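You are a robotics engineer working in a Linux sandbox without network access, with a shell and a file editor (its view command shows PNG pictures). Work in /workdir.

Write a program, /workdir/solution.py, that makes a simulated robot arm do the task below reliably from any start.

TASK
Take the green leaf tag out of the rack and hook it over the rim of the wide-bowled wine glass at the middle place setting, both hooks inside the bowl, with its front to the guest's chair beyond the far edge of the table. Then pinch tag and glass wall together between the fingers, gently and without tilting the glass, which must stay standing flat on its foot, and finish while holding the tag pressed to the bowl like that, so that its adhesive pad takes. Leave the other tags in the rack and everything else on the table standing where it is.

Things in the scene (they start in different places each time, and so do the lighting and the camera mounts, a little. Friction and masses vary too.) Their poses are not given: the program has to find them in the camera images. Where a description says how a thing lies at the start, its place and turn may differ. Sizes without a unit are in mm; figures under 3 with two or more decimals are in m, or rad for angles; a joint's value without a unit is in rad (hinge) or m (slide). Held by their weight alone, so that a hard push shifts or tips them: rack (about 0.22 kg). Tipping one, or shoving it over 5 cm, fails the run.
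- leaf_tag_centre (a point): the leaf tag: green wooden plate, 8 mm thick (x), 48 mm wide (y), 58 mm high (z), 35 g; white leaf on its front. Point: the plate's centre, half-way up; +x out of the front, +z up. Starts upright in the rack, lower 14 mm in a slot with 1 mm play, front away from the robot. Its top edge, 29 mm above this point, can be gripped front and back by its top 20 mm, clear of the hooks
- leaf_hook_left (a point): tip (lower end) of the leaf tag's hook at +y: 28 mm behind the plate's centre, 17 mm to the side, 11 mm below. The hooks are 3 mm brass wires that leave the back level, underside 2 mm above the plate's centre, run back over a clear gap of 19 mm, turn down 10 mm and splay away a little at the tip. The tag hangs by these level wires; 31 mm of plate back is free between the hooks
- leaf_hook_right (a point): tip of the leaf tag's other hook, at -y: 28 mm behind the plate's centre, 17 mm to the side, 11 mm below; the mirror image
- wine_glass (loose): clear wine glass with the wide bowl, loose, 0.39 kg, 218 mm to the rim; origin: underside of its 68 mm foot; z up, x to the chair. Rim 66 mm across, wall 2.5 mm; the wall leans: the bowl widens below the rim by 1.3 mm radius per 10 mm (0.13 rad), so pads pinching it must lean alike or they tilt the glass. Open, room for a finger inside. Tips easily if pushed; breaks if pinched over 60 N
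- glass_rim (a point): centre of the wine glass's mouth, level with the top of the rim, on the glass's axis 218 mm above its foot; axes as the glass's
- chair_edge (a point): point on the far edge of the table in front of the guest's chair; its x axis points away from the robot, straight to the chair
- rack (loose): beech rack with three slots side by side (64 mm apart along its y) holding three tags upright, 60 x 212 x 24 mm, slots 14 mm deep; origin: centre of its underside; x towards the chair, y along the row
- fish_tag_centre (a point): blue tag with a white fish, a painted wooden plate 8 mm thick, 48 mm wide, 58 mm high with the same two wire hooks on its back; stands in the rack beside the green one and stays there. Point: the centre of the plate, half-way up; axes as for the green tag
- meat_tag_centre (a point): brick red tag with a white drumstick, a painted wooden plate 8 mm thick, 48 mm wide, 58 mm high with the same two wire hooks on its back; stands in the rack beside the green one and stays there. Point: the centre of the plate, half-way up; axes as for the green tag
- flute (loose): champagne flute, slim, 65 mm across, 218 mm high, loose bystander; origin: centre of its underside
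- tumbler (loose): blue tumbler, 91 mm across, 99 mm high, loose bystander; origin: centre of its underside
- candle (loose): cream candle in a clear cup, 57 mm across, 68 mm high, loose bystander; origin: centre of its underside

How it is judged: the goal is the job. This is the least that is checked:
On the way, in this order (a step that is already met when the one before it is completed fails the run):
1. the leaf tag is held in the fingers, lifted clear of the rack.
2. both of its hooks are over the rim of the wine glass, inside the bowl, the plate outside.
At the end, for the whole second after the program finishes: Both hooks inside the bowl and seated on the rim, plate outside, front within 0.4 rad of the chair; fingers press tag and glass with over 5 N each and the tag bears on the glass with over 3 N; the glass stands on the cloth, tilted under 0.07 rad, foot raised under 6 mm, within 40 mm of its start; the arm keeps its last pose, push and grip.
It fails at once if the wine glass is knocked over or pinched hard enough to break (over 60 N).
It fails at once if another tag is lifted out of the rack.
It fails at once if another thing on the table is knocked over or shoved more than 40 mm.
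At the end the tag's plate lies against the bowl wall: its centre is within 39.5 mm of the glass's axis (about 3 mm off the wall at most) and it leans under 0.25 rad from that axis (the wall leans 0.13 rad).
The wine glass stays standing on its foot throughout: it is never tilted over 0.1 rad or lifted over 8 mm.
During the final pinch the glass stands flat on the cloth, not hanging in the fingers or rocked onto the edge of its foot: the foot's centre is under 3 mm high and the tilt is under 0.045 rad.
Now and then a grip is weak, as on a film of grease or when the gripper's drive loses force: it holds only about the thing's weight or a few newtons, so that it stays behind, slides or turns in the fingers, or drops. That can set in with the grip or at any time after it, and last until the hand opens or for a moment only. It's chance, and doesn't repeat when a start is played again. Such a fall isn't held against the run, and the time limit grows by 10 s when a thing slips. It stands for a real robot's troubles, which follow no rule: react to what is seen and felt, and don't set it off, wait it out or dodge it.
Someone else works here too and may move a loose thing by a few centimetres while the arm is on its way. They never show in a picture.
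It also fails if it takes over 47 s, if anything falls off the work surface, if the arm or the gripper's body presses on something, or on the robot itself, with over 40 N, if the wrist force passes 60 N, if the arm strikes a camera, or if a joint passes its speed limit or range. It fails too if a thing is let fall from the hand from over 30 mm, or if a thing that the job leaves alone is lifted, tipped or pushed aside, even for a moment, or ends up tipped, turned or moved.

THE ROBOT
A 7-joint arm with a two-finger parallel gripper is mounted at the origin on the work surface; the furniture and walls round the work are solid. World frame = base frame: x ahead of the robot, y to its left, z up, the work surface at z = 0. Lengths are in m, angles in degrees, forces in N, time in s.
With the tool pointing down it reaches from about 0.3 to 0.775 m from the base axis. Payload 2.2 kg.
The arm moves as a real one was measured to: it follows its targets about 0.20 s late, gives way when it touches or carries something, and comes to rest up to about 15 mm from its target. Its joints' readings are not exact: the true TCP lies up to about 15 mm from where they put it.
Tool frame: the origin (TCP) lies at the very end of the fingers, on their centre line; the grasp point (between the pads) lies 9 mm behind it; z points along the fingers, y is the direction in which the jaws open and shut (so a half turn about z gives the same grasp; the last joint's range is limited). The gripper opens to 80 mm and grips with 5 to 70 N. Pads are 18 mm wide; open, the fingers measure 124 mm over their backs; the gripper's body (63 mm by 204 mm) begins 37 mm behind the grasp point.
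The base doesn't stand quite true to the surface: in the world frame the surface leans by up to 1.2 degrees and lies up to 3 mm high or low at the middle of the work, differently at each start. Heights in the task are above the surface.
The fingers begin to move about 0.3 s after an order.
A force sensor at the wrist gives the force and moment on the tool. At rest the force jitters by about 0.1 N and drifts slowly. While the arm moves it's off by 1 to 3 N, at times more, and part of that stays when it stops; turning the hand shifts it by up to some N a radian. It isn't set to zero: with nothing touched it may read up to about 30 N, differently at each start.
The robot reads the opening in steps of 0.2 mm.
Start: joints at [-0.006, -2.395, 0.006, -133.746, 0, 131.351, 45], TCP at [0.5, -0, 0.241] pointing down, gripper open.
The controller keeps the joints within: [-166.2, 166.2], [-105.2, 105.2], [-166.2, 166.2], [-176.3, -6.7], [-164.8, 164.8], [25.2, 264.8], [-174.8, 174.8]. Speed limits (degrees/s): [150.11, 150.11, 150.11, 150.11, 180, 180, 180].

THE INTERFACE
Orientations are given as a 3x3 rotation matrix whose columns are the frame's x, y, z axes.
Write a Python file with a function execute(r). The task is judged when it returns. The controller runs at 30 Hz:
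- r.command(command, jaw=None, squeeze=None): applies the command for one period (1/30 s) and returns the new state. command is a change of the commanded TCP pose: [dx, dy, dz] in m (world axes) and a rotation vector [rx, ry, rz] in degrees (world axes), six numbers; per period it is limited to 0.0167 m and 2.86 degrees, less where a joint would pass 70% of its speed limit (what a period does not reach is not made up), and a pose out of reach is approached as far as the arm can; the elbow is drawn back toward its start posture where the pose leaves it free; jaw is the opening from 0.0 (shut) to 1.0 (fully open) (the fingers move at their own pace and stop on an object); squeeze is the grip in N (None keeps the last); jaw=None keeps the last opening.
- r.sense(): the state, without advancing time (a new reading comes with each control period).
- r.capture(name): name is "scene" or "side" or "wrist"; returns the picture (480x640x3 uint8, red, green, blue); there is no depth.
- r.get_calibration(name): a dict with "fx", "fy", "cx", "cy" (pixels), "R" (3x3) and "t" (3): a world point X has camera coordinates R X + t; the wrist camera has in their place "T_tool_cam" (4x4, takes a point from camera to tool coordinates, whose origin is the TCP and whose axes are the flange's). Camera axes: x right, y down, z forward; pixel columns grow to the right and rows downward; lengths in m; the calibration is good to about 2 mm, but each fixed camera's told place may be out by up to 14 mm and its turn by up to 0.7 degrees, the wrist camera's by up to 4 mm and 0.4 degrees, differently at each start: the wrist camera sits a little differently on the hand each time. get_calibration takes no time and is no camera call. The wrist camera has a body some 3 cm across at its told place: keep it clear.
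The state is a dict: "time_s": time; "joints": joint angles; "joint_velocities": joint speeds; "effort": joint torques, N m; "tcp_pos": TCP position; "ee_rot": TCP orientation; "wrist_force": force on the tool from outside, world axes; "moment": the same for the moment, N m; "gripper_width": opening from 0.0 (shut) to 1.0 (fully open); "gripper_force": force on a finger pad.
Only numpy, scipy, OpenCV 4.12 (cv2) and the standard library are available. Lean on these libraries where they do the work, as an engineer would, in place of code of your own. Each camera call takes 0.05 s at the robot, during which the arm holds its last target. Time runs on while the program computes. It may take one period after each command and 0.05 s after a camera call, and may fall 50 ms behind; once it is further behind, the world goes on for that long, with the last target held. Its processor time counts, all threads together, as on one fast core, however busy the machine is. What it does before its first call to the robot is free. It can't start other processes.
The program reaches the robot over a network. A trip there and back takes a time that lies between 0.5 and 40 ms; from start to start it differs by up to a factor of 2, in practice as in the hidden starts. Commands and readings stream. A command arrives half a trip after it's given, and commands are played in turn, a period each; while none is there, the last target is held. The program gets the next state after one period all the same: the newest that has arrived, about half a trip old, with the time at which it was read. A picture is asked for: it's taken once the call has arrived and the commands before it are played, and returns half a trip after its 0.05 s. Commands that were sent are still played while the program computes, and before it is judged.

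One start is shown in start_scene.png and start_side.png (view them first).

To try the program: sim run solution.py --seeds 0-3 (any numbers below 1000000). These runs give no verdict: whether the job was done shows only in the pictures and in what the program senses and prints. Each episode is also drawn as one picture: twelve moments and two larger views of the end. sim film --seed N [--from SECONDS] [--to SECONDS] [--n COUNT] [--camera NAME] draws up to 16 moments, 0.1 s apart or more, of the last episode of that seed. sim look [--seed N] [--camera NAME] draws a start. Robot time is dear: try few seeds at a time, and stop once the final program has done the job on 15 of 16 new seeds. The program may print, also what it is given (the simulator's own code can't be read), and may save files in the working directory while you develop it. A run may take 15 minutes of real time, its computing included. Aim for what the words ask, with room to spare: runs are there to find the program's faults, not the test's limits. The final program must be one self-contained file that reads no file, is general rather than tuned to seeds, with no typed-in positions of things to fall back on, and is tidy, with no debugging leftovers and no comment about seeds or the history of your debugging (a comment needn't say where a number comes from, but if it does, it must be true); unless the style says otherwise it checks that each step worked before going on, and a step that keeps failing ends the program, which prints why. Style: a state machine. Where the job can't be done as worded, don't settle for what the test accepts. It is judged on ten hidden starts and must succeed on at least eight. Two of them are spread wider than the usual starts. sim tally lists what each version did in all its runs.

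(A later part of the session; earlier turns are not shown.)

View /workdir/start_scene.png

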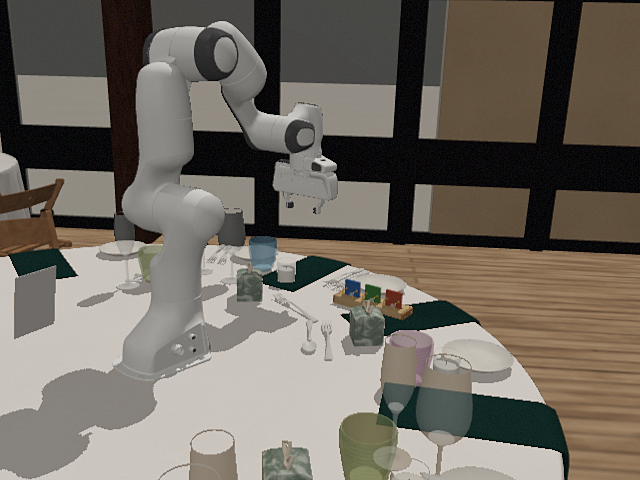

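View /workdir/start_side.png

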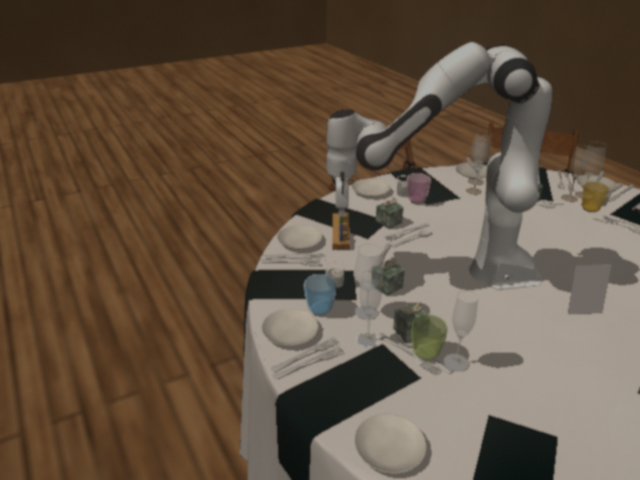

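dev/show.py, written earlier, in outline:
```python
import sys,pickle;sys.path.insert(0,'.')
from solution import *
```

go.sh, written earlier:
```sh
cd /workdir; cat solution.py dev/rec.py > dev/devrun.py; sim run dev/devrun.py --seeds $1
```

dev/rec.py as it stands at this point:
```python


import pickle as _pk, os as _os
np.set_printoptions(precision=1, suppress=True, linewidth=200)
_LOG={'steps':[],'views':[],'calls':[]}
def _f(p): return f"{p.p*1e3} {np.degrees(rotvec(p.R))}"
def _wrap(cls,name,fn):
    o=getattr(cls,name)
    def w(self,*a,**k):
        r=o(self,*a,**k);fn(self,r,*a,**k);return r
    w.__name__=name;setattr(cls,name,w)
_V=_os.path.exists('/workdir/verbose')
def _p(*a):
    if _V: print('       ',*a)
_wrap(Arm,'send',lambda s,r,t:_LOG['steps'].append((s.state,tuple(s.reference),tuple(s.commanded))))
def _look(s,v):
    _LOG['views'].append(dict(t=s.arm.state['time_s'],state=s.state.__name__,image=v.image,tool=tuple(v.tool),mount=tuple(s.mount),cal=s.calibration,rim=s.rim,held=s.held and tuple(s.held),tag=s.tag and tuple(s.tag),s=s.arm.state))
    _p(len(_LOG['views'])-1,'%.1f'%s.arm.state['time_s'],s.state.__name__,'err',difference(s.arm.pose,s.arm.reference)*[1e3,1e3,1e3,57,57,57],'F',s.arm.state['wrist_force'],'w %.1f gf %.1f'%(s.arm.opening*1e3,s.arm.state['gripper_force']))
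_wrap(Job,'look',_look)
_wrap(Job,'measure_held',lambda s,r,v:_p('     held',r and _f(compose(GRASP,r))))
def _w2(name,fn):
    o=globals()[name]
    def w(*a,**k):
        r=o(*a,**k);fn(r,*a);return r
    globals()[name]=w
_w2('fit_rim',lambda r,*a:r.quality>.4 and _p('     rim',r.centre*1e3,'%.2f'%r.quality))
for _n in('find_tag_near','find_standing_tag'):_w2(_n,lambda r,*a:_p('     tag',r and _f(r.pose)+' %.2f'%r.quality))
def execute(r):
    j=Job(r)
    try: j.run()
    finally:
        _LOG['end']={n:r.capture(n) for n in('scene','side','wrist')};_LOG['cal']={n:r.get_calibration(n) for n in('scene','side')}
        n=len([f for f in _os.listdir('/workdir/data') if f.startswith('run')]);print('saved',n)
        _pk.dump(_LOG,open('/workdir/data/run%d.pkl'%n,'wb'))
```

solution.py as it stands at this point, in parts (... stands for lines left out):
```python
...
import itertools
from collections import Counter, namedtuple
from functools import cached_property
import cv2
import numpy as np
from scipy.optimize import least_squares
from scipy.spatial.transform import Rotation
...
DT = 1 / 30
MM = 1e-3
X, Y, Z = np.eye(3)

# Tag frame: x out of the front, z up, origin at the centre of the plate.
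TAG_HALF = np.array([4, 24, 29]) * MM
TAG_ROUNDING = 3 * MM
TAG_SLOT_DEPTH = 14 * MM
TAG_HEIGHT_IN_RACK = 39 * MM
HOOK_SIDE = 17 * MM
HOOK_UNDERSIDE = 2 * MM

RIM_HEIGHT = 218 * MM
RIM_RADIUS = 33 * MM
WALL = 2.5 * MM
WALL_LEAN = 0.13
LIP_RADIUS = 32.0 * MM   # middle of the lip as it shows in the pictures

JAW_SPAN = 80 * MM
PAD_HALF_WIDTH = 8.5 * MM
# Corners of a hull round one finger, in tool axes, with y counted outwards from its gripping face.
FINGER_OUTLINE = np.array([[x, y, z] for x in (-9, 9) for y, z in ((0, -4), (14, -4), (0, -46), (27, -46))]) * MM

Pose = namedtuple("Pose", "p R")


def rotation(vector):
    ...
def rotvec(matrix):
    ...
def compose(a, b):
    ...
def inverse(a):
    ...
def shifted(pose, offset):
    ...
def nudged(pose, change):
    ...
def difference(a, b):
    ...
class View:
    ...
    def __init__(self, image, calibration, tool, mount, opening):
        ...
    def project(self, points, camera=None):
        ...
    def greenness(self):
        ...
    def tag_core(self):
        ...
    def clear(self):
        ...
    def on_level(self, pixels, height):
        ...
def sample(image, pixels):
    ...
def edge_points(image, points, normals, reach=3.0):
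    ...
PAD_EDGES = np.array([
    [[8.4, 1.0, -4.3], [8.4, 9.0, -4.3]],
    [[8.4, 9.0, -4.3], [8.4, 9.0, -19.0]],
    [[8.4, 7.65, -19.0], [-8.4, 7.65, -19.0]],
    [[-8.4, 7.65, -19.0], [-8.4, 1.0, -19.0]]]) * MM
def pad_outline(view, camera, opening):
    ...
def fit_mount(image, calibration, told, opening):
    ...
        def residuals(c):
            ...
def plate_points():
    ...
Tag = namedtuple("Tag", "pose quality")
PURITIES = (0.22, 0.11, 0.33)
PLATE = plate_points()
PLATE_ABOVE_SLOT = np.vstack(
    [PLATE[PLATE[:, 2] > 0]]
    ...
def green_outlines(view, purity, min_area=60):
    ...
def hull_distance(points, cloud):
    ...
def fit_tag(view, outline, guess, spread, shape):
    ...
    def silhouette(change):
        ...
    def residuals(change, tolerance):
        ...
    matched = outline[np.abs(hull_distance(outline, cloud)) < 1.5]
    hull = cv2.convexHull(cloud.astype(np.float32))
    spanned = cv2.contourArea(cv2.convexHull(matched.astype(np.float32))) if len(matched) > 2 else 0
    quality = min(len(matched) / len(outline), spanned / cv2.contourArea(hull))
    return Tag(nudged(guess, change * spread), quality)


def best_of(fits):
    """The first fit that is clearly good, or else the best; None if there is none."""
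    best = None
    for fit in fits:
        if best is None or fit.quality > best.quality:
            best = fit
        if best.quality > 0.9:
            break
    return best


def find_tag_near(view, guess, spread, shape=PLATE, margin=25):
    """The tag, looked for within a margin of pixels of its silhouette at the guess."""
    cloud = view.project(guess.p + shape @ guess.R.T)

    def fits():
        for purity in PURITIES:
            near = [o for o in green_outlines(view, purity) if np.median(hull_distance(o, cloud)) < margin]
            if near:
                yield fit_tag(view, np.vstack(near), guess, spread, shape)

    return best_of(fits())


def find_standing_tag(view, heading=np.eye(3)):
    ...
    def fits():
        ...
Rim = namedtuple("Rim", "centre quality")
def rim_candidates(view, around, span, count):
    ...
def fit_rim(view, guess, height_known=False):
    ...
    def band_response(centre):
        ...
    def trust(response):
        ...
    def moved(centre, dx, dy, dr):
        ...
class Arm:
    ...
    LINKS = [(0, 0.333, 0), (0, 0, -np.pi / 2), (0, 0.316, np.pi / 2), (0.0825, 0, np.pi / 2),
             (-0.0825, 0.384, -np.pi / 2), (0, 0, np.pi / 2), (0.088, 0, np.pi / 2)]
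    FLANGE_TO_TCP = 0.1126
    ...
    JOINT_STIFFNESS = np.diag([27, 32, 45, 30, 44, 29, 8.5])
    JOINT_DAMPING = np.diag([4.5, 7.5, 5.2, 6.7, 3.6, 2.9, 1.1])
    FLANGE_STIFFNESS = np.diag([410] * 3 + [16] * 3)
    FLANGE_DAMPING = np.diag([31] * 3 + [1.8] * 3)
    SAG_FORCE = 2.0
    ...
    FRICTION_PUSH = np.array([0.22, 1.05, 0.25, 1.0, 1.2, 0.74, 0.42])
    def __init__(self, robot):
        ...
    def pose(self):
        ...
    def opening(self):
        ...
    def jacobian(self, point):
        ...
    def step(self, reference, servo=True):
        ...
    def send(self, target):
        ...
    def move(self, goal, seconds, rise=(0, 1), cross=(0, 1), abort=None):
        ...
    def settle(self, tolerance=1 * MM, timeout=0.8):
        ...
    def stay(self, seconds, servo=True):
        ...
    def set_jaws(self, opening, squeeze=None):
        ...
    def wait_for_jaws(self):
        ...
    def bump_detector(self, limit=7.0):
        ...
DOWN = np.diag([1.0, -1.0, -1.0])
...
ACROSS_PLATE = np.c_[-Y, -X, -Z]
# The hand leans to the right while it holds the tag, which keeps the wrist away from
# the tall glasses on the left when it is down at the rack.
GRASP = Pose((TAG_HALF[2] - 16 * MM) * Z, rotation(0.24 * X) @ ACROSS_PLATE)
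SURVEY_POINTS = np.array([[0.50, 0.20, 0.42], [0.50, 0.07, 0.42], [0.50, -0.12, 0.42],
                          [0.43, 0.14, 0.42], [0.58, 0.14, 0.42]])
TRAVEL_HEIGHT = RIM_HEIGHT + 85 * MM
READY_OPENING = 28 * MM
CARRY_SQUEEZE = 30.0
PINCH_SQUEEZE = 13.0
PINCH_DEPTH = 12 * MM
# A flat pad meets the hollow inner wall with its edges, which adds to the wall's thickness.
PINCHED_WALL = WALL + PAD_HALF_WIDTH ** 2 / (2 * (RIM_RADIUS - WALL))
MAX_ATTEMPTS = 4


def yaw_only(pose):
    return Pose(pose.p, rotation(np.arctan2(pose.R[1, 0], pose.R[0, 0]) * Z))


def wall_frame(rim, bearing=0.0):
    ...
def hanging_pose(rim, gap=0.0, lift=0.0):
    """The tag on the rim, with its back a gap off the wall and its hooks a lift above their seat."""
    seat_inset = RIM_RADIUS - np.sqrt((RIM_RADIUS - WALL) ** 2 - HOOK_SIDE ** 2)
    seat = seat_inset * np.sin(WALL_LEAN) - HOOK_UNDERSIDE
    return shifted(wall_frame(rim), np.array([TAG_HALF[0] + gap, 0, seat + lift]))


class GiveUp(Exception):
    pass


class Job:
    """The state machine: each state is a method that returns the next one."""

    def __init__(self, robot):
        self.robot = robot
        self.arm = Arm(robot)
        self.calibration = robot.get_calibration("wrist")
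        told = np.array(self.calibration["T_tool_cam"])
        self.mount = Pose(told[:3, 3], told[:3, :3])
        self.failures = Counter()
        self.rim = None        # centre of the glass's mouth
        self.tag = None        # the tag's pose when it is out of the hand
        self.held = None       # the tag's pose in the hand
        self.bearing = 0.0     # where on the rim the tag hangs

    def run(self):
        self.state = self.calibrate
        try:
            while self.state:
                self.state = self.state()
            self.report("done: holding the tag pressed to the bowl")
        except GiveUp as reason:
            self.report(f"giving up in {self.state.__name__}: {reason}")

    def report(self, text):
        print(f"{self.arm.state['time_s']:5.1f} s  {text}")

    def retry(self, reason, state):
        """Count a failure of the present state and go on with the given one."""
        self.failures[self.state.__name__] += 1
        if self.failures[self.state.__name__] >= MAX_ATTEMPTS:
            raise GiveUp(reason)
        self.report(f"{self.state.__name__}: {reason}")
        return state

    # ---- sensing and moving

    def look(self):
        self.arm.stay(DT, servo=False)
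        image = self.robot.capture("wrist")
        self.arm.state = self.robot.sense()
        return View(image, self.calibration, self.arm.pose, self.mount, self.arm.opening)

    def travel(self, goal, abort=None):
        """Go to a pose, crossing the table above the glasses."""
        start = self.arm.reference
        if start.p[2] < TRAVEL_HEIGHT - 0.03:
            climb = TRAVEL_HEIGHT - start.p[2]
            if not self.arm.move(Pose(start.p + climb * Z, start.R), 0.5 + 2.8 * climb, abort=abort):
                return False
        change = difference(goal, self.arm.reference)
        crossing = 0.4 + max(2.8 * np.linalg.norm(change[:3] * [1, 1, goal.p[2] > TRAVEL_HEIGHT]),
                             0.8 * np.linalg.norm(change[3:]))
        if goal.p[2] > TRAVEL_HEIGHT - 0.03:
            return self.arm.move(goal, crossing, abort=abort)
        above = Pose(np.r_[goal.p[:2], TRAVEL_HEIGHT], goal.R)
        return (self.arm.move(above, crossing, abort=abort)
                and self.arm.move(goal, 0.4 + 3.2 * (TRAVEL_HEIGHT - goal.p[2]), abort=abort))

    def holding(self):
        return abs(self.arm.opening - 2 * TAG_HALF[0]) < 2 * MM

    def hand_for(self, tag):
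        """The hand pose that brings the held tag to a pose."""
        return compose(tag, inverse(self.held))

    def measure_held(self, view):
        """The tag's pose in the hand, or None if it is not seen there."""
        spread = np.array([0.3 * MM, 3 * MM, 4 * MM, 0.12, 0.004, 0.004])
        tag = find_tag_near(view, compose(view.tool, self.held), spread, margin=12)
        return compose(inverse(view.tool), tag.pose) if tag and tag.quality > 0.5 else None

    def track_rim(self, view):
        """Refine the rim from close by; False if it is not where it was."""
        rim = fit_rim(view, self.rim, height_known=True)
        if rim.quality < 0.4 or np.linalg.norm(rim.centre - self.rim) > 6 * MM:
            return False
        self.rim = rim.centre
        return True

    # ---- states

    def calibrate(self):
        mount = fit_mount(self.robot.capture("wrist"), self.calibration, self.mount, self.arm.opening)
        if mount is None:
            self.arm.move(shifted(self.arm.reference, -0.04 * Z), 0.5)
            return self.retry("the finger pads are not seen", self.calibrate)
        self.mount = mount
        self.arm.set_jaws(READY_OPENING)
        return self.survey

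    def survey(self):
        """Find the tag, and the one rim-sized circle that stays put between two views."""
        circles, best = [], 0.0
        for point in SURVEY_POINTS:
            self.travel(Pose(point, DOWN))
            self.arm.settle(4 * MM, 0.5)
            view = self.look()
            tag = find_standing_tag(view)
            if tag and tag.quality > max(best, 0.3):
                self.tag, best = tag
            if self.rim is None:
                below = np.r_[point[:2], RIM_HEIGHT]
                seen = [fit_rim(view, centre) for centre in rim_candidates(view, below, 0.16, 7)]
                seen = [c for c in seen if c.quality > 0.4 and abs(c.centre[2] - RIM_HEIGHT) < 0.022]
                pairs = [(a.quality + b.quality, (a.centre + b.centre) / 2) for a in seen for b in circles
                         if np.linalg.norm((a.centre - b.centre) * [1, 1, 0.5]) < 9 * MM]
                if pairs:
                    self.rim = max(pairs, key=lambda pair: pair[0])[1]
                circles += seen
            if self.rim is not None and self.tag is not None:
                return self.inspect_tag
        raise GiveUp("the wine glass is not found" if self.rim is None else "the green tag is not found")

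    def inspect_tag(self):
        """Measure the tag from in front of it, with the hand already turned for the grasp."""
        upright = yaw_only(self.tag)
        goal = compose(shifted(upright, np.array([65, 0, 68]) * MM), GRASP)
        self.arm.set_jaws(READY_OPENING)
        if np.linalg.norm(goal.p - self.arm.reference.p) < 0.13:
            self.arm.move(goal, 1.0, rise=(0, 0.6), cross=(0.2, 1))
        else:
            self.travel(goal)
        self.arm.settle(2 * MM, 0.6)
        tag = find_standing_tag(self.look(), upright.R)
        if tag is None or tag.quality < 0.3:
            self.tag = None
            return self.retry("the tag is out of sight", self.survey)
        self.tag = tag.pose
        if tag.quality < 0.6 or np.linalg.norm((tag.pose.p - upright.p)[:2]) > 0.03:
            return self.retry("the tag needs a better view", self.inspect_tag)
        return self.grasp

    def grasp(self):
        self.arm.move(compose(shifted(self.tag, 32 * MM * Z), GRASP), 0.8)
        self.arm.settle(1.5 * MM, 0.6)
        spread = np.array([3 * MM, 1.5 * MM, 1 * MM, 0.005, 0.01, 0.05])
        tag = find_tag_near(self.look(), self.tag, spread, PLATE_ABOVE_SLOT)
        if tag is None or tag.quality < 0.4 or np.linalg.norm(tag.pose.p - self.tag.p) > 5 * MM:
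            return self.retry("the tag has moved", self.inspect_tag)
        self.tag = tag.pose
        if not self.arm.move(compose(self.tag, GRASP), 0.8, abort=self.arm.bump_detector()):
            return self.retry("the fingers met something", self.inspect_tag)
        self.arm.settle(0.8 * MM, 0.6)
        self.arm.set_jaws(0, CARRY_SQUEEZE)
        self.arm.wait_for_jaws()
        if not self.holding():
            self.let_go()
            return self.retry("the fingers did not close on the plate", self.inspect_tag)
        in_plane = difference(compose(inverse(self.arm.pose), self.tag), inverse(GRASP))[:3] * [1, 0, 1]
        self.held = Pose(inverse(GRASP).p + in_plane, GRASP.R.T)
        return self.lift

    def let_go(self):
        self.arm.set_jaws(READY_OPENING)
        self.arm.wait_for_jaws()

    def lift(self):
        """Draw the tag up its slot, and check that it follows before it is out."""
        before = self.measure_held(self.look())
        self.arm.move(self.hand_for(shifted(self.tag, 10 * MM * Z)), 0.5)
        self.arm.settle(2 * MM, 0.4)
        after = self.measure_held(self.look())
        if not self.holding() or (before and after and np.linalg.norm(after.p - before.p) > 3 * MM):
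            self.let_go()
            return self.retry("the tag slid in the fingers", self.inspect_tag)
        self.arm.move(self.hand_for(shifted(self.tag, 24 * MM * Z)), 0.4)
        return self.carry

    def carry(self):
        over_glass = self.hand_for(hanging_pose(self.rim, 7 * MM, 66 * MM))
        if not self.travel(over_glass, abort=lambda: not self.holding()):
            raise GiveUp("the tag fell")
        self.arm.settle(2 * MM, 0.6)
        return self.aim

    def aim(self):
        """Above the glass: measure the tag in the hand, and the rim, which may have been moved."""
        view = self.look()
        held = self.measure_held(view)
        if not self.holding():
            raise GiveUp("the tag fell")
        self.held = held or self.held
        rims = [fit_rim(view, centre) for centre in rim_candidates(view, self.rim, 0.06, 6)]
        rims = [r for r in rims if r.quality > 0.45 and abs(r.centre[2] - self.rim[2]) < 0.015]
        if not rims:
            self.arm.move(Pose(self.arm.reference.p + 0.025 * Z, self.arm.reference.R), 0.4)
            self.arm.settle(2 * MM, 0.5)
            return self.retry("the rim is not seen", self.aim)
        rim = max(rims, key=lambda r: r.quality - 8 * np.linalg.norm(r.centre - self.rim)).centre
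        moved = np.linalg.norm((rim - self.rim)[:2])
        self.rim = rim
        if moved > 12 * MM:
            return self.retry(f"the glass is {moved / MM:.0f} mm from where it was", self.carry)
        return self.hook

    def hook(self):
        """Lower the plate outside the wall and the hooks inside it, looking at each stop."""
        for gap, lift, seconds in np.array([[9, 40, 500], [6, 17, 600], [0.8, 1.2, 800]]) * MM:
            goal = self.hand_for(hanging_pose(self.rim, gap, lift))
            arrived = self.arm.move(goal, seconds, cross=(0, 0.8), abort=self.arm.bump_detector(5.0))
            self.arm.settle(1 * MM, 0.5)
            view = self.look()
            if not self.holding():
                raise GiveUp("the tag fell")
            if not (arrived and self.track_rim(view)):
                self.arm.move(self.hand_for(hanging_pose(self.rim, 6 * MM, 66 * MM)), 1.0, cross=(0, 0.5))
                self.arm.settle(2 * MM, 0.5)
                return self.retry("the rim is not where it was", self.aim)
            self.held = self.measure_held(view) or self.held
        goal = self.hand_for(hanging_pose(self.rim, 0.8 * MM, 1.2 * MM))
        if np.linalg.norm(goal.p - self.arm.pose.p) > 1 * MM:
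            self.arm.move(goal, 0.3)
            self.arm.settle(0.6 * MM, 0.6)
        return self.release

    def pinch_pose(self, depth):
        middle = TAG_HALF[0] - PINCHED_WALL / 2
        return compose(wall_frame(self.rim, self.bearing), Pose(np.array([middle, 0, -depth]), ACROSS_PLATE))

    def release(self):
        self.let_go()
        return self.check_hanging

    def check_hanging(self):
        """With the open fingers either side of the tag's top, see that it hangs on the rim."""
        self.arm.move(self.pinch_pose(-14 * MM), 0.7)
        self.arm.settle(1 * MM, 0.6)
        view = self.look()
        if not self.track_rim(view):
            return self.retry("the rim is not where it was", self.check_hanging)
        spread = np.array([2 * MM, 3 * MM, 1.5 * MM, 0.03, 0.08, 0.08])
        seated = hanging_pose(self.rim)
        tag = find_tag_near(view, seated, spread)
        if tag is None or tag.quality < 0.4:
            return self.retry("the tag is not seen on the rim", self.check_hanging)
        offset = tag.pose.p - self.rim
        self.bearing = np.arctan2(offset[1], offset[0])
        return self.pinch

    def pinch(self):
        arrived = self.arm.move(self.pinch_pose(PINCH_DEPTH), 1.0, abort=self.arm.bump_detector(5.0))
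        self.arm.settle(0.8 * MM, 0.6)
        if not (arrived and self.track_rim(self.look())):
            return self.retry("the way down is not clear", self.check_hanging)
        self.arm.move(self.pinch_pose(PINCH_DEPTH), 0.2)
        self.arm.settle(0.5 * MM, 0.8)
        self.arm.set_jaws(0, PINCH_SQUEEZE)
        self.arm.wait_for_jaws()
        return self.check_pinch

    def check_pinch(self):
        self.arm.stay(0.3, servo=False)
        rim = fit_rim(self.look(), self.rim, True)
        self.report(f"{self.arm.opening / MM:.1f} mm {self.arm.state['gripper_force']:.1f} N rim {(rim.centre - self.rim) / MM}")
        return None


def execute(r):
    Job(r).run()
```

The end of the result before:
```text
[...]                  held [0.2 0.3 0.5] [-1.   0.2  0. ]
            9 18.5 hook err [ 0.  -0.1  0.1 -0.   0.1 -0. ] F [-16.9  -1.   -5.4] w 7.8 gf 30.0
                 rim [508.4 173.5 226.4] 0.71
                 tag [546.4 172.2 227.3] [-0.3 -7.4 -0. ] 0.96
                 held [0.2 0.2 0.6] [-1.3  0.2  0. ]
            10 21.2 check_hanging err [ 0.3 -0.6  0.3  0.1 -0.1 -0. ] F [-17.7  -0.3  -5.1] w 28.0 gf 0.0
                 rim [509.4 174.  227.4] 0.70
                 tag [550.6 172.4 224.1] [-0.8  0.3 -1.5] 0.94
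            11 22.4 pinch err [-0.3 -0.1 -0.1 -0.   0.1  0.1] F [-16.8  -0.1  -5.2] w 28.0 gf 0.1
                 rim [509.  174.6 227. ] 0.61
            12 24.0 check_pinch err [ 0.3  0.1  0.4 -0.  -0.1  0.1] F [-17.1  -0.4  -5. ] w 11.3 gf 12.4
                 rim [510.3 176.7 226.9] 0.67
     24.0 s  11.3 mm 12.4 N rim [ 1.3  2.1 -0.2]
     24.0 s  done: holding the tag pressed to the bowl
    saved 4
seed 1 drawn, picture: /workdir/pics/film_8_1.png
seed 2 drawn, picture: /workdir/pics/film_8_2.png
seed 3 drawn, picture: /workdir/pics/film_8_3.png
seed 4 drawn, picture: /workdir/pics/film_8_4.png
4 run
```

```bash
cd /workdir; cat > dev/pin.py <<'E'
import sys;sys.path.insert(0,'dev')
from show import *
np.set_printoptions(precision=2,suppress=True,linewidth=200)
o=[]
for n in sys.argv[1:]:
    L,V=load(n);S=[s for s,_,_ in L['steps']];w=np.array([s['gripper_width']*80 for s in S]);F=np.array([np.r_[s['wrist_force'],s['moment']] for s in S]);P=np.array([s['tcp_pos'] for s in S])
    k=np.flatnonzero(w>w[-1]+12)[-1]
    print(n,'dF',F[-8:].mean(0)-F[k-9:k-1].mean(0),'sd',F[-8:].std(0)[:3],'dP',(P[-1]-P[k-2])*1e3)
    i=max(j for j,d in enumerate(L['views']) if d['state']=='pinch');a,b=V[i],V[-1];c=L['views'][-1]['rim']
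    g=lambda v:cv2.warpPerspective(v.image.mean(2).astype('f4'),v.K@v.camera.R.T@np.c_[-X*2e-4,Y*2e-4,c+[.05,-.06,0]-v.camera.p],(480,400),flags=cv2.WARP_INVERSE_MAP|1)
    h=lambda I:np.clip(128+(I-cv2.GaussianBlur(I,(0,0),8))*6,0,255).astype('u1')
    A,B=h(g(a)),h(g(b));o.append(np.dstack([B,B,A]))
while len(o)%4:o.append(o[0]*0)
cv2.imwrite('a.png',np.vstack([np.hstack(o[i:i+4]) for i in range(0,len(o),4)]))
E
python3 dev/pin.py 0 1 2 3 4
```

View /workdir/a.png

```text
0 dF [-0.86  0.19 -0.13 -0.02  0.09  0.01] sd [0.14 0.08 0.11] dP [-0.03  0.41 -0.04]
1 dF [-0.52  0.13  0.11 -0.03  0.1  -0.01] sd [0.14 0.06 0.2 ] dP [-0.07  0.26 -0.02]
2 dF [-0.28  0.12 -0.61 -0.06 -0.03 -0.  ] sd [0.1  0.11 0.07] dP [ 0.12 -0.19  0.04]
3 dF [ 0.08  0.11 -0.46  0.04  0.01  0.  ] sd [0.04 0.06 0.1 ] dP [-0.14  0.31  0.03]
4 dF [-0.43 -0.14  0.1  -0.07  0.03 -0.01] sd [0.08 0.09 0.15] dP [0.13 0.17 0.05]
```

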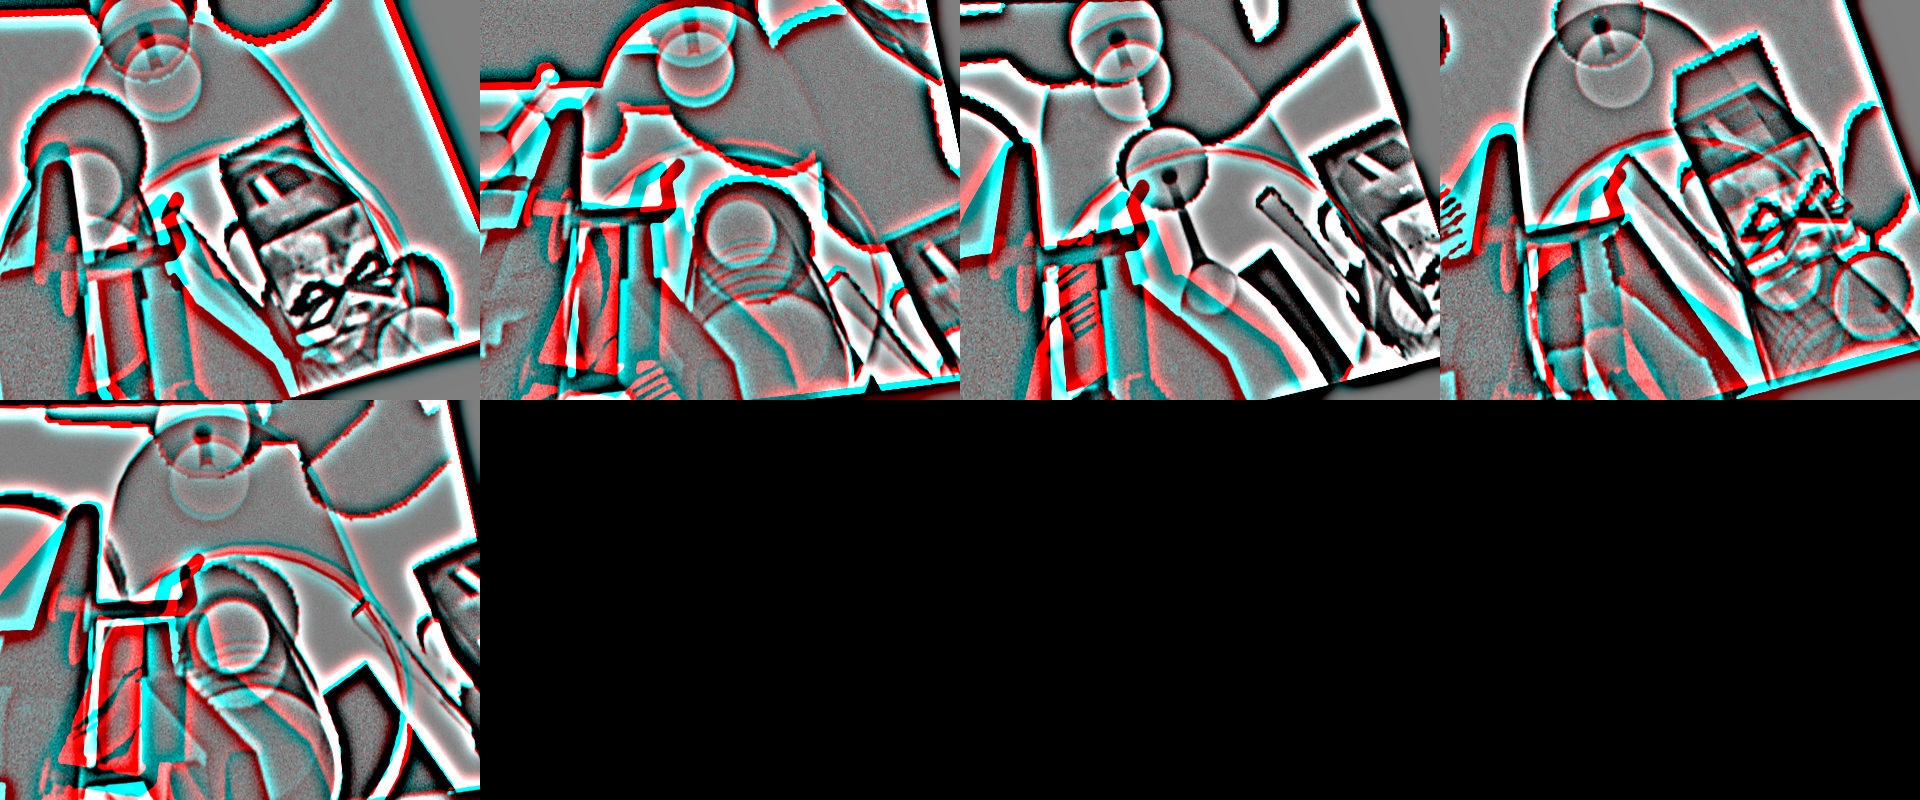

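```bash
cd /workdir; python3 - <<'E'
s=open('solution.py').read()
def rep(a,b):
    global s
    assert s.count(a)>=1,a
    s=s.replace(a,b)
a=s.index('    def holding(self)');b=s.index('    # ---- states')
s=s[:a]+'''    def holding(self):
        return abs(self.arm.opening - 2 * TAG_HALF[0]) < 2 * MM

    def grip_lost(self):
        """Watch the grip on the tag, and squeeze harder if it weakens."""
        if self.arm.state["gripper_force"] < 0.6 * CARRY_SQUEEZE:
            self.arm.set_jaws(0, FULL_SQUEEZE)
        return not self.holding()

    def let_go(self, opening=READY_OPENING):
        self.arm.set_jaws(opening, CARRY_SQUEEZE)
        self.arm.wait_for_jaws()

    def hand_for(self, tag):
        """The hand pose that brings the held tag to a pose."""
        return compose(tag, inverse(self.held))

    def measure_held(self, view):
        """The tag's pose in the hand, or None if it is not seen there."""
        spread = np.array([0.2 * MM, 3 * MM, 4 * MM, 0.12, 0.004, 0.004])
        last = compose(view.tool, self.held)
        slips = [(0, 0)] + list(itertools.product((0, -8 * MM), (-0.4, 0.4))) + [(-10 * MM, 0)]
        guesses = (nudged(last, np.array([0, 0.013 * turn, slide, turn, 0, 0])) for slide, turn in slips)
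        tag = best_of((find_tag_near(view, guess, spread, margin=12) for guess in guesses), enough=0.8)
        return compose(inverse(view.tool), tag.pose) if tag.quality > 0.55 else None

    def track_rim(self, view):
        """Refine the rim from close by; False if it is not where it was."""
        rim = fit_rim(view, self.rim, height_known=True)
        if rim.quality < 0.33 or np.linalg.norm(rim.centre - self.rim) > 5 * MM:
            return False
        self.rim = rim.centre
        return True

    def search_rim(self, view):
        """Look for the rim in the neighbourhood of where it was; False if it is not seen."""
        rims = [fit_rim(view, centre) for centre in [self.rim] + rim_candidates(view, self.rim, 0.06, 6)]
        rims = [r for r in rims if r.quality > 0.45 and abs(r.centre[2] - self.rim[2]) < 0.012]
        if rims:
            self.rim = max(rims, key=lambda r: r.quality - 5 * np.linalg.norm(r.centre - self.rim)).centre
        return bool(rims)

    def find_hanging_tag(self, view):
        """The tag's pose if it hangs by both hooks on the rim, else None."""
        spread = np.array([3 * MM, 3 * MM, 1.5 * MM, 0.03, 0.1, 0.08])
        guesses = (nudged(hanging_pose(self.rim), np.array([gap, 0, 0, 0, gap / TAG_HALF[2], 0]))
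                   for gap in (3 * MM, 0, 7 * MM))
        tag = best_of((find_tag_near(view, guess, spread) for guess in guesses), enough=0.85)
        if tag.quality < 0.55:
            return None
        hooks = tag.pose.p + HOOK_TIPS @ tag.pose.R.T - self.rim
        inside = np.all(np.hypot(hooks[:, 0], hooks[:, 1]) < RIM_RADIUS) and np.all(hooks[:, 2] < -4 * MM)
        centre = tag.pose.p - self.rim
        return tag.pose if inside and centre[0] > RIM_RADIUS and abs(centre[2]) < 8 * MM else None

    def pinch_pose(self, depth):
        """The hand leaning with the wall, its fingertips a depth below the rim."""
        return compose(wall_frame(self.rim, self.bearing), Pose(np.array([PINCH_MIDDLE, 0, -depth]), ACROSS_PLATE))

'''+s[b:]
a=s.index('    def grasp(self)');b=s.index('def execute')
s=s[:a]+'''    def grasp(self):
        self.arm.move(compose(shifted(self.tag, 32 * MM * Z), GRASP), 0.8)
        self.arm.settle(1.5 * MM, 0.6)
        spread = np.array([3 * MM, 1.5 * MM, 1 * MM, 0.005, 0.01, 0.05])
        tag = find_tag_near(self.look(), self.tag, spread, PLATE_ABOVE_SLOT)
        if tag.quality < 0.5 or np.linalg.norm(tag.pose.p - self.tag.p) > 7 * MM:
            return self.retry("the tag has moved", self.inspect_tag)
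        self.tag = tag.pose
        if not self.arm.move(compose(self.tag, GRASP), 0.8, abort=self.arm.bump_detector()):
            return self.retry("the fingers met something", self.inspect_tag)
        self.arm.settle(0.8 * MM, 0.6)
        self.arm.set_jaws(0, CARRY_SQUEEZE)
        self.arm.wait_for_jaws()
        self.held = inverse(GRASP)
        held = self.measure_held(self.look())
        if not self.holding() or held is None or np.linalg.norm(held.p - self.held.p) > 8 * MM:
            self.let_go()
            return self.retry("the fingers did not close on the green plate", self.inspect_tag)
        self.held = held
        return self.lift

    def lift(self):
        """Draw the tag up its slot, and check that it follows before it is out."""
        gripped, up = self.arm.reference, self.tag.R[:, 2]
        self.arm.move(Pose(gripped.p + 10 * MM * up, gripped.R), 0.5)
        self.arm.settle(2 * MM, 0.4)
        held = self.measure_held(self.look())
        slid = held is None or np.linalg.norm(held.p - self.held.p) > 3 * MM
        if slid or not self.holding() or self.arm.state["gripper_force"] < 0.6 * CARRY_SQUEEZE:
            self.arm.move(Pose(gripped.p + 2 * MM * up, gripped.R), 0.4, abort=self.arm.bump_detector())
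            self.let_go()
            return self.retry("the grip is weak", self.inspect_tag)
        self.held = held
        self.arm.move(Pose(gripped.p + 24 * MM * up, gripped.R), 0.4)
        return self.carry

    def carry(self):
        over_glass = self.hand_for(hanging_pose(self.rim, 7 * MM, 66 * MM))
        if not self.travel(over_glass, abort=self.grip_lost):
            return self.retry("the tag fell", self.find_fallen_tag)
        self.arm.settle(2 * MM, 0.6)
        return self.aim

    def aim(self):
        """Above the glass: measure the tag in the hand, and the rim, which may have been moved."""
        view = self.look()
        if self.grip_lost():
            return self.retry("the tag fell", self.find_fallen_tag)
        held, before = self.measure_held(view), self.rim
        if held is None or not self.search_rim(view):
            self.arm.move(Pose(self.arm.reference.p + 0.025 * Z, self.arm.reference.R), 0.4)
            self.arm.settle(2 * MM, 0.5)
            return self.retry("the rim is not seen" if held else "the tag is not seen in the hand", self.aim)
        self.held = held
        change = difference(self.hand_for(hanging_pose(self.rim, 7 * MM, 66 * MM)), self.arm.reference)
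        if np.linalg.norm(change[:2]) > 15 * MM or np.linalg.norm(change[3:]) > 0.1:
            moved = np.linalg.norm(self.rim - before) / MM
            return self.retry(f"out of line; the rim is {moved:.0f} mm from where it was", self.carry)
        return self.hook

    def hook(self):
        """Lower the plate outside the wall and the hooks inside it, looking at each stop."""
        for gap, lift, seconds in HOOKING_STOPS:
            bumped = self.arm.bump_detector(5.0)
            arrived = self.arm.move(self.hand_for(hanging_pose(self.rim, gap, lift)), seconds,
                                    cross=(0, 0.8), abort=lambda: self.grip_lost() or bumped())
            if arrived:
                self.arm.settle(1 * MM, 0.5)
            view = self.look()
            if self.grip_lost():
                return self.retry("the tag fell", self.find_fallen_tag)
            if not (arrived and self.track_rim(view)):
                self.arm.move(self.hand_for(hanging_pose(self.rim, 6 * MM, 66 * MM)), 1.0, cross=(0, 0.5))
                self.arm.settle(2 * MM, 0.5)
                return self.retry("the rim is not where it was", self.aim)
            self.held = self.measure_held(view) or self.held
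        return self.release

    def release(self):
        gap, lift, _ = HOOKING_STOPS[-1]
        seated = self.hand_for(hanging_pose(self.rim, gap, lift))
        if np.linalg.norm(seated.p - self.arm.pose.p) > 2 * MM:
            self.arm.move(seated, 0.4)
            self.arm.settle(1 * MM, 0.4)
        # Half-open fingers steady the tag's top; after a slip they must be wide to get round it.
        well_gripped = np.linalg.norm(self.held.p - inverse(GRASP).p) < 8 * MM
        self.let_go(READY_OPENING if well_gripped else WIDE_OPENING)
        return self.check_hanging

    def check_hanging(self):
        """With the open fingers either side of the tag's top, see that it hangs on the rim."""
        self.arm.move(self.pinch_pose(-14 * MM), 0.7)
        self.arm.settle(1 * MM, 0.6)
        view = self.look()
        if not (self.track_rim(view) or self.search_rim(view)):
            return self.retry("the rim is not seen", self.check_hanging)
        tag = self.find_hanging_tag(view)
        if tag is None:
            return self.retry("the tag does not hang on the rim", self.find_fallen_tag)
        offset = tag.p - self.rim
        self.bearing = np.clip(np.arctan2(offset[1], offset[0]), -0.25, 0.25)
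        return self.pinch

    def pinch(self):
        if not self.arm.move(self.pinch_pose(PINCH_DEPTH), 1.0, abort=self.arm.bump_detector(5.0)):
            return self.retry("the fingers met something", self.check_hanging)
        self.arm.settle(0.8 * MM, 0.6)
        if not self.track_rim(self.look()):
            return self.retry("the rim is not where it was", self.check_hanging)
        self.arm.move(self.pinch_pose(PINCH_DEPTH), 0.2)
        self.arm.settle(0.5 * MM, 0.8)
        self.arm.set_jaws(0, PINCH_SQUEEZE)
        self.arm.wait_for_jaws()
        return self.check_pinch

    def check_pinch(self):
        """Bring the rim back over the foot if closing drew it aside, then check the grip."""
        for corrections_left in (2, 1, 0):
            rim = fit_rim(self.look(), self.rim, height_known=True)
            drawn = (rim.centre - self.rim) * [1, 1, 0]
            if rim.quality < 0.33 or np.linalg.norm(drawn) < 1 * MM or not corrections_left:
                break
            # Slightly down as well, so that the foot keeps the glass's weight.
            self.arm.move(Pose(self.arm.pose.p - drawn - 0.3 * MM * Z, self.arm.reference.R), 0.3)
            self.arm.settle(0.4 * MM, 0.6)
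            self.arm.stay(0.15, servo=False)
        self.arm.stay(0.2, servo=False)
        width, force = self.arm.opening, self.arm.state["gripper_force"]
        if abs(width - PINCHED_WIDTH) > 1.5 * MM or force < 0.6 * PINCH_SQUEEZE:
            problem = f"the pinch is {width / MM:.1f} mm wide at {force:.1f} N"
        elif rim.quality < 0.33 or np.linalg.norm(drawn) > 3 * MM:
            problem = "the pinch has drawn the glass aside"
        else:
            self.report(f"pinching {width / MM:.1f} mm at {force:.1f} N, "
                        f"rim {np.linalg.norm(drawn) / MM:.1f} mm from where it stood")
            return None
        self.let_go()
        return self.retry(problem, self.check_hanging)

    def find_fallen_tag(self):
        raise GiveUp("the tag fell")


'''+s[b:]
a=s.index('# A flat pad meets');b=s.index('MAX_ATTEMPTS')
s=s[:a]+'''# Plate and wall between the flat pads, and their middle measured from the wall's outside.
PINCHED_WIDTH = 11.4 * MM
PINCH_MIDDLE = 1.3 * MM
# The tag's gap from the wall, its height above its seat, and the time to get there.
HOOKING_STOPS = [(9 * MM, 40 * MM, 0.5), (6 * MM, 17 * MM, 0.6), (0.8 * MM, 1.2 * MM, 0.8)]
'''+s[b:]
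rep("CARRY_SQUEEZE = 30.0\n","WIDE_OPENING = 46 * MM\nCARRY_SQUEEZE = 30.0\nFULL_SQUEEZE = 70.0\n")
rep("HOOK_UNDERSIDE = 2 * MM\n","HOOK_UNDERSIDE = 2 * MM\nHOOK_TIPS = np.array([[-28, 17, -11], [-28, -17, -11]]) * MM\n")
rep("PAD_HALF_WIDTH = 8.5 * MM\n","")
a=s.index('def best_of');b=s.index('def find_tag_near')
s=s[:a]+'''def best_of(fits, enough=0.85):
    """The first fit that is good enough, or else the best."""
    best = Tag(None, 0.0)
    for fit in fits:
        best = max(best, fit, key=lambda tag: tag.quality)
        if best.quality > enough:
            break
    return best


'''+s[b:]
rep("if tag and tag.quality > max(best, 0.3)","if tag.quality > max(best, 0.3)")
rep("if tag is None or tag.quality < 0.3:","if tag.quality < 0.3:")
rep("np.linalg.norm((tag.pose.p - upright.p)[:2]) > 0.03","np.linalg.norm((tag.pose.p - upright.p)[:2]) > 0.04")
open('solution.py','w').write(s)
s=open('dev/rec.py').read()
rep("_p('     tag',r and _f","_p('     tag',r.pose and _f")
s=s.replace("_V=_os.path.exists('/workdir/verbose')","_LOG['txt']=[]").replace("    if _V: print('       ',*a)","    _LOG['txt'].append(' '.join(map(str,a)))")
s=s.replace("def execute(r):","""_wrap(Job,'report',lambda s,r,t:_p('>>>>',t))
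def execute(r):""").replace("print('saved',n)","print('saved',n,'gf',sorted({round(s['gripper_force']) for s,_,_ in _LOG['steps'] if s['gripper_width']<.11}))")
s=s.replace("""n=len([f for f in _os.listdir('/workdir/data') if f.startswith('run')]);""","""n=0
        while 1:
            try: open('/workdir/data/run%d.pkl'%n,'x').close();break
            except FileExistsError: n+=1
        """)
open('dev/rec.py','w').write(s)
E
cat > dev/txt.py <<'E'
import sys,pickle
print('\n'.join(pickle.load(open(f'/workdir/data/run{sys.argv[1]}.pkl','rb'))['txt']))
E
sh dev/go.sh 5-8;sh dev/go.sh 21
```

```text
seed 5: ran (10.32 s, 0.88 s of it while the program computed)
  peaks (forces smoothed over 0.04 s; joint_speed as a share of its limit): {'wrist_N': 2.11, 'joint_speed': 0.36}
  printed:
      8.6 s  giving up in survey: the wine glass is not found
    saved 5 gf []
seed 6: ran (30.21 s, 0.88 s of it while the program computed)
  peaks (forces smoothed over 0.04 s; joint_speed as a share of its limit): {'wrist_N': 2.11, 'joint_speed': 0.31}
  printed:
     28.7 s  pinching 11.3 mm at 11.9 N, rim 0.5 mm from where it stood
     28.7 s  done: holding the tag pressed to the bowl
    saved 6 gf [0, 7, 30]
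seed 7: ran (31.67 s, 0.56 s of it while the program computed)
  peaks (forces smoothed over 0.04 s; joint_speed as a share of its limit): {'wrist_N': 2.1, 'joint_speed': 0.31}
  printed:
     12.7 s  lift: the grip is weak
     30.1 s  pinching 11.5 mm at 12.9 N, rim 0.8 mm from where it stood
     30.1 s  done: holding the tag pressed to the bowl
    saved 7 gf [0, 1, 9, 17, 25, 30]
seed 8: ran (31.31 s, 1.22 s of it while the program computed)
  peaks (forces smoothed over 0.04 s; joint_speed as a share of its limit): {'wrist_N': 2.13, 'joint_speed': 0.36}
  printed:
     29.8 s  pinching 11.3 mm at 13.0 N, rim 0.3 mm from where it stood
     29.8 s  done: holding the tag pressed to the bowl
    saved 8 gf [0, 8, 30]
seed 5 drawn, picture: /workdir/pics/film_12_5.png
seed 6 drawn, picture: /workdir/pics/film_12_6.png
seed 7 drawn, picture: /workdir/pics/film_12_7.png
seed 8 drawn, picture: /workdir/pics/film_12_8.png
4 run
seed 21: ran (27.31 s, 0.58 s of it while the program computed)
  peaks (forces smoothed over 0.04 s; joint_speed as a share of its limit): {'wrist_N': 2.09, 'joint_speed': 0.35}
  printed:
     25.7 s  pinching 11.3 mm at 12.9 N, rim 0.8 mm from where it stood
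     25.7 s  done: holding the tag pressed to the bowl
    saved 9 gf [30]
seed 21 drawn, picture: /workdir/pics/film_13_21.png
1 run
```

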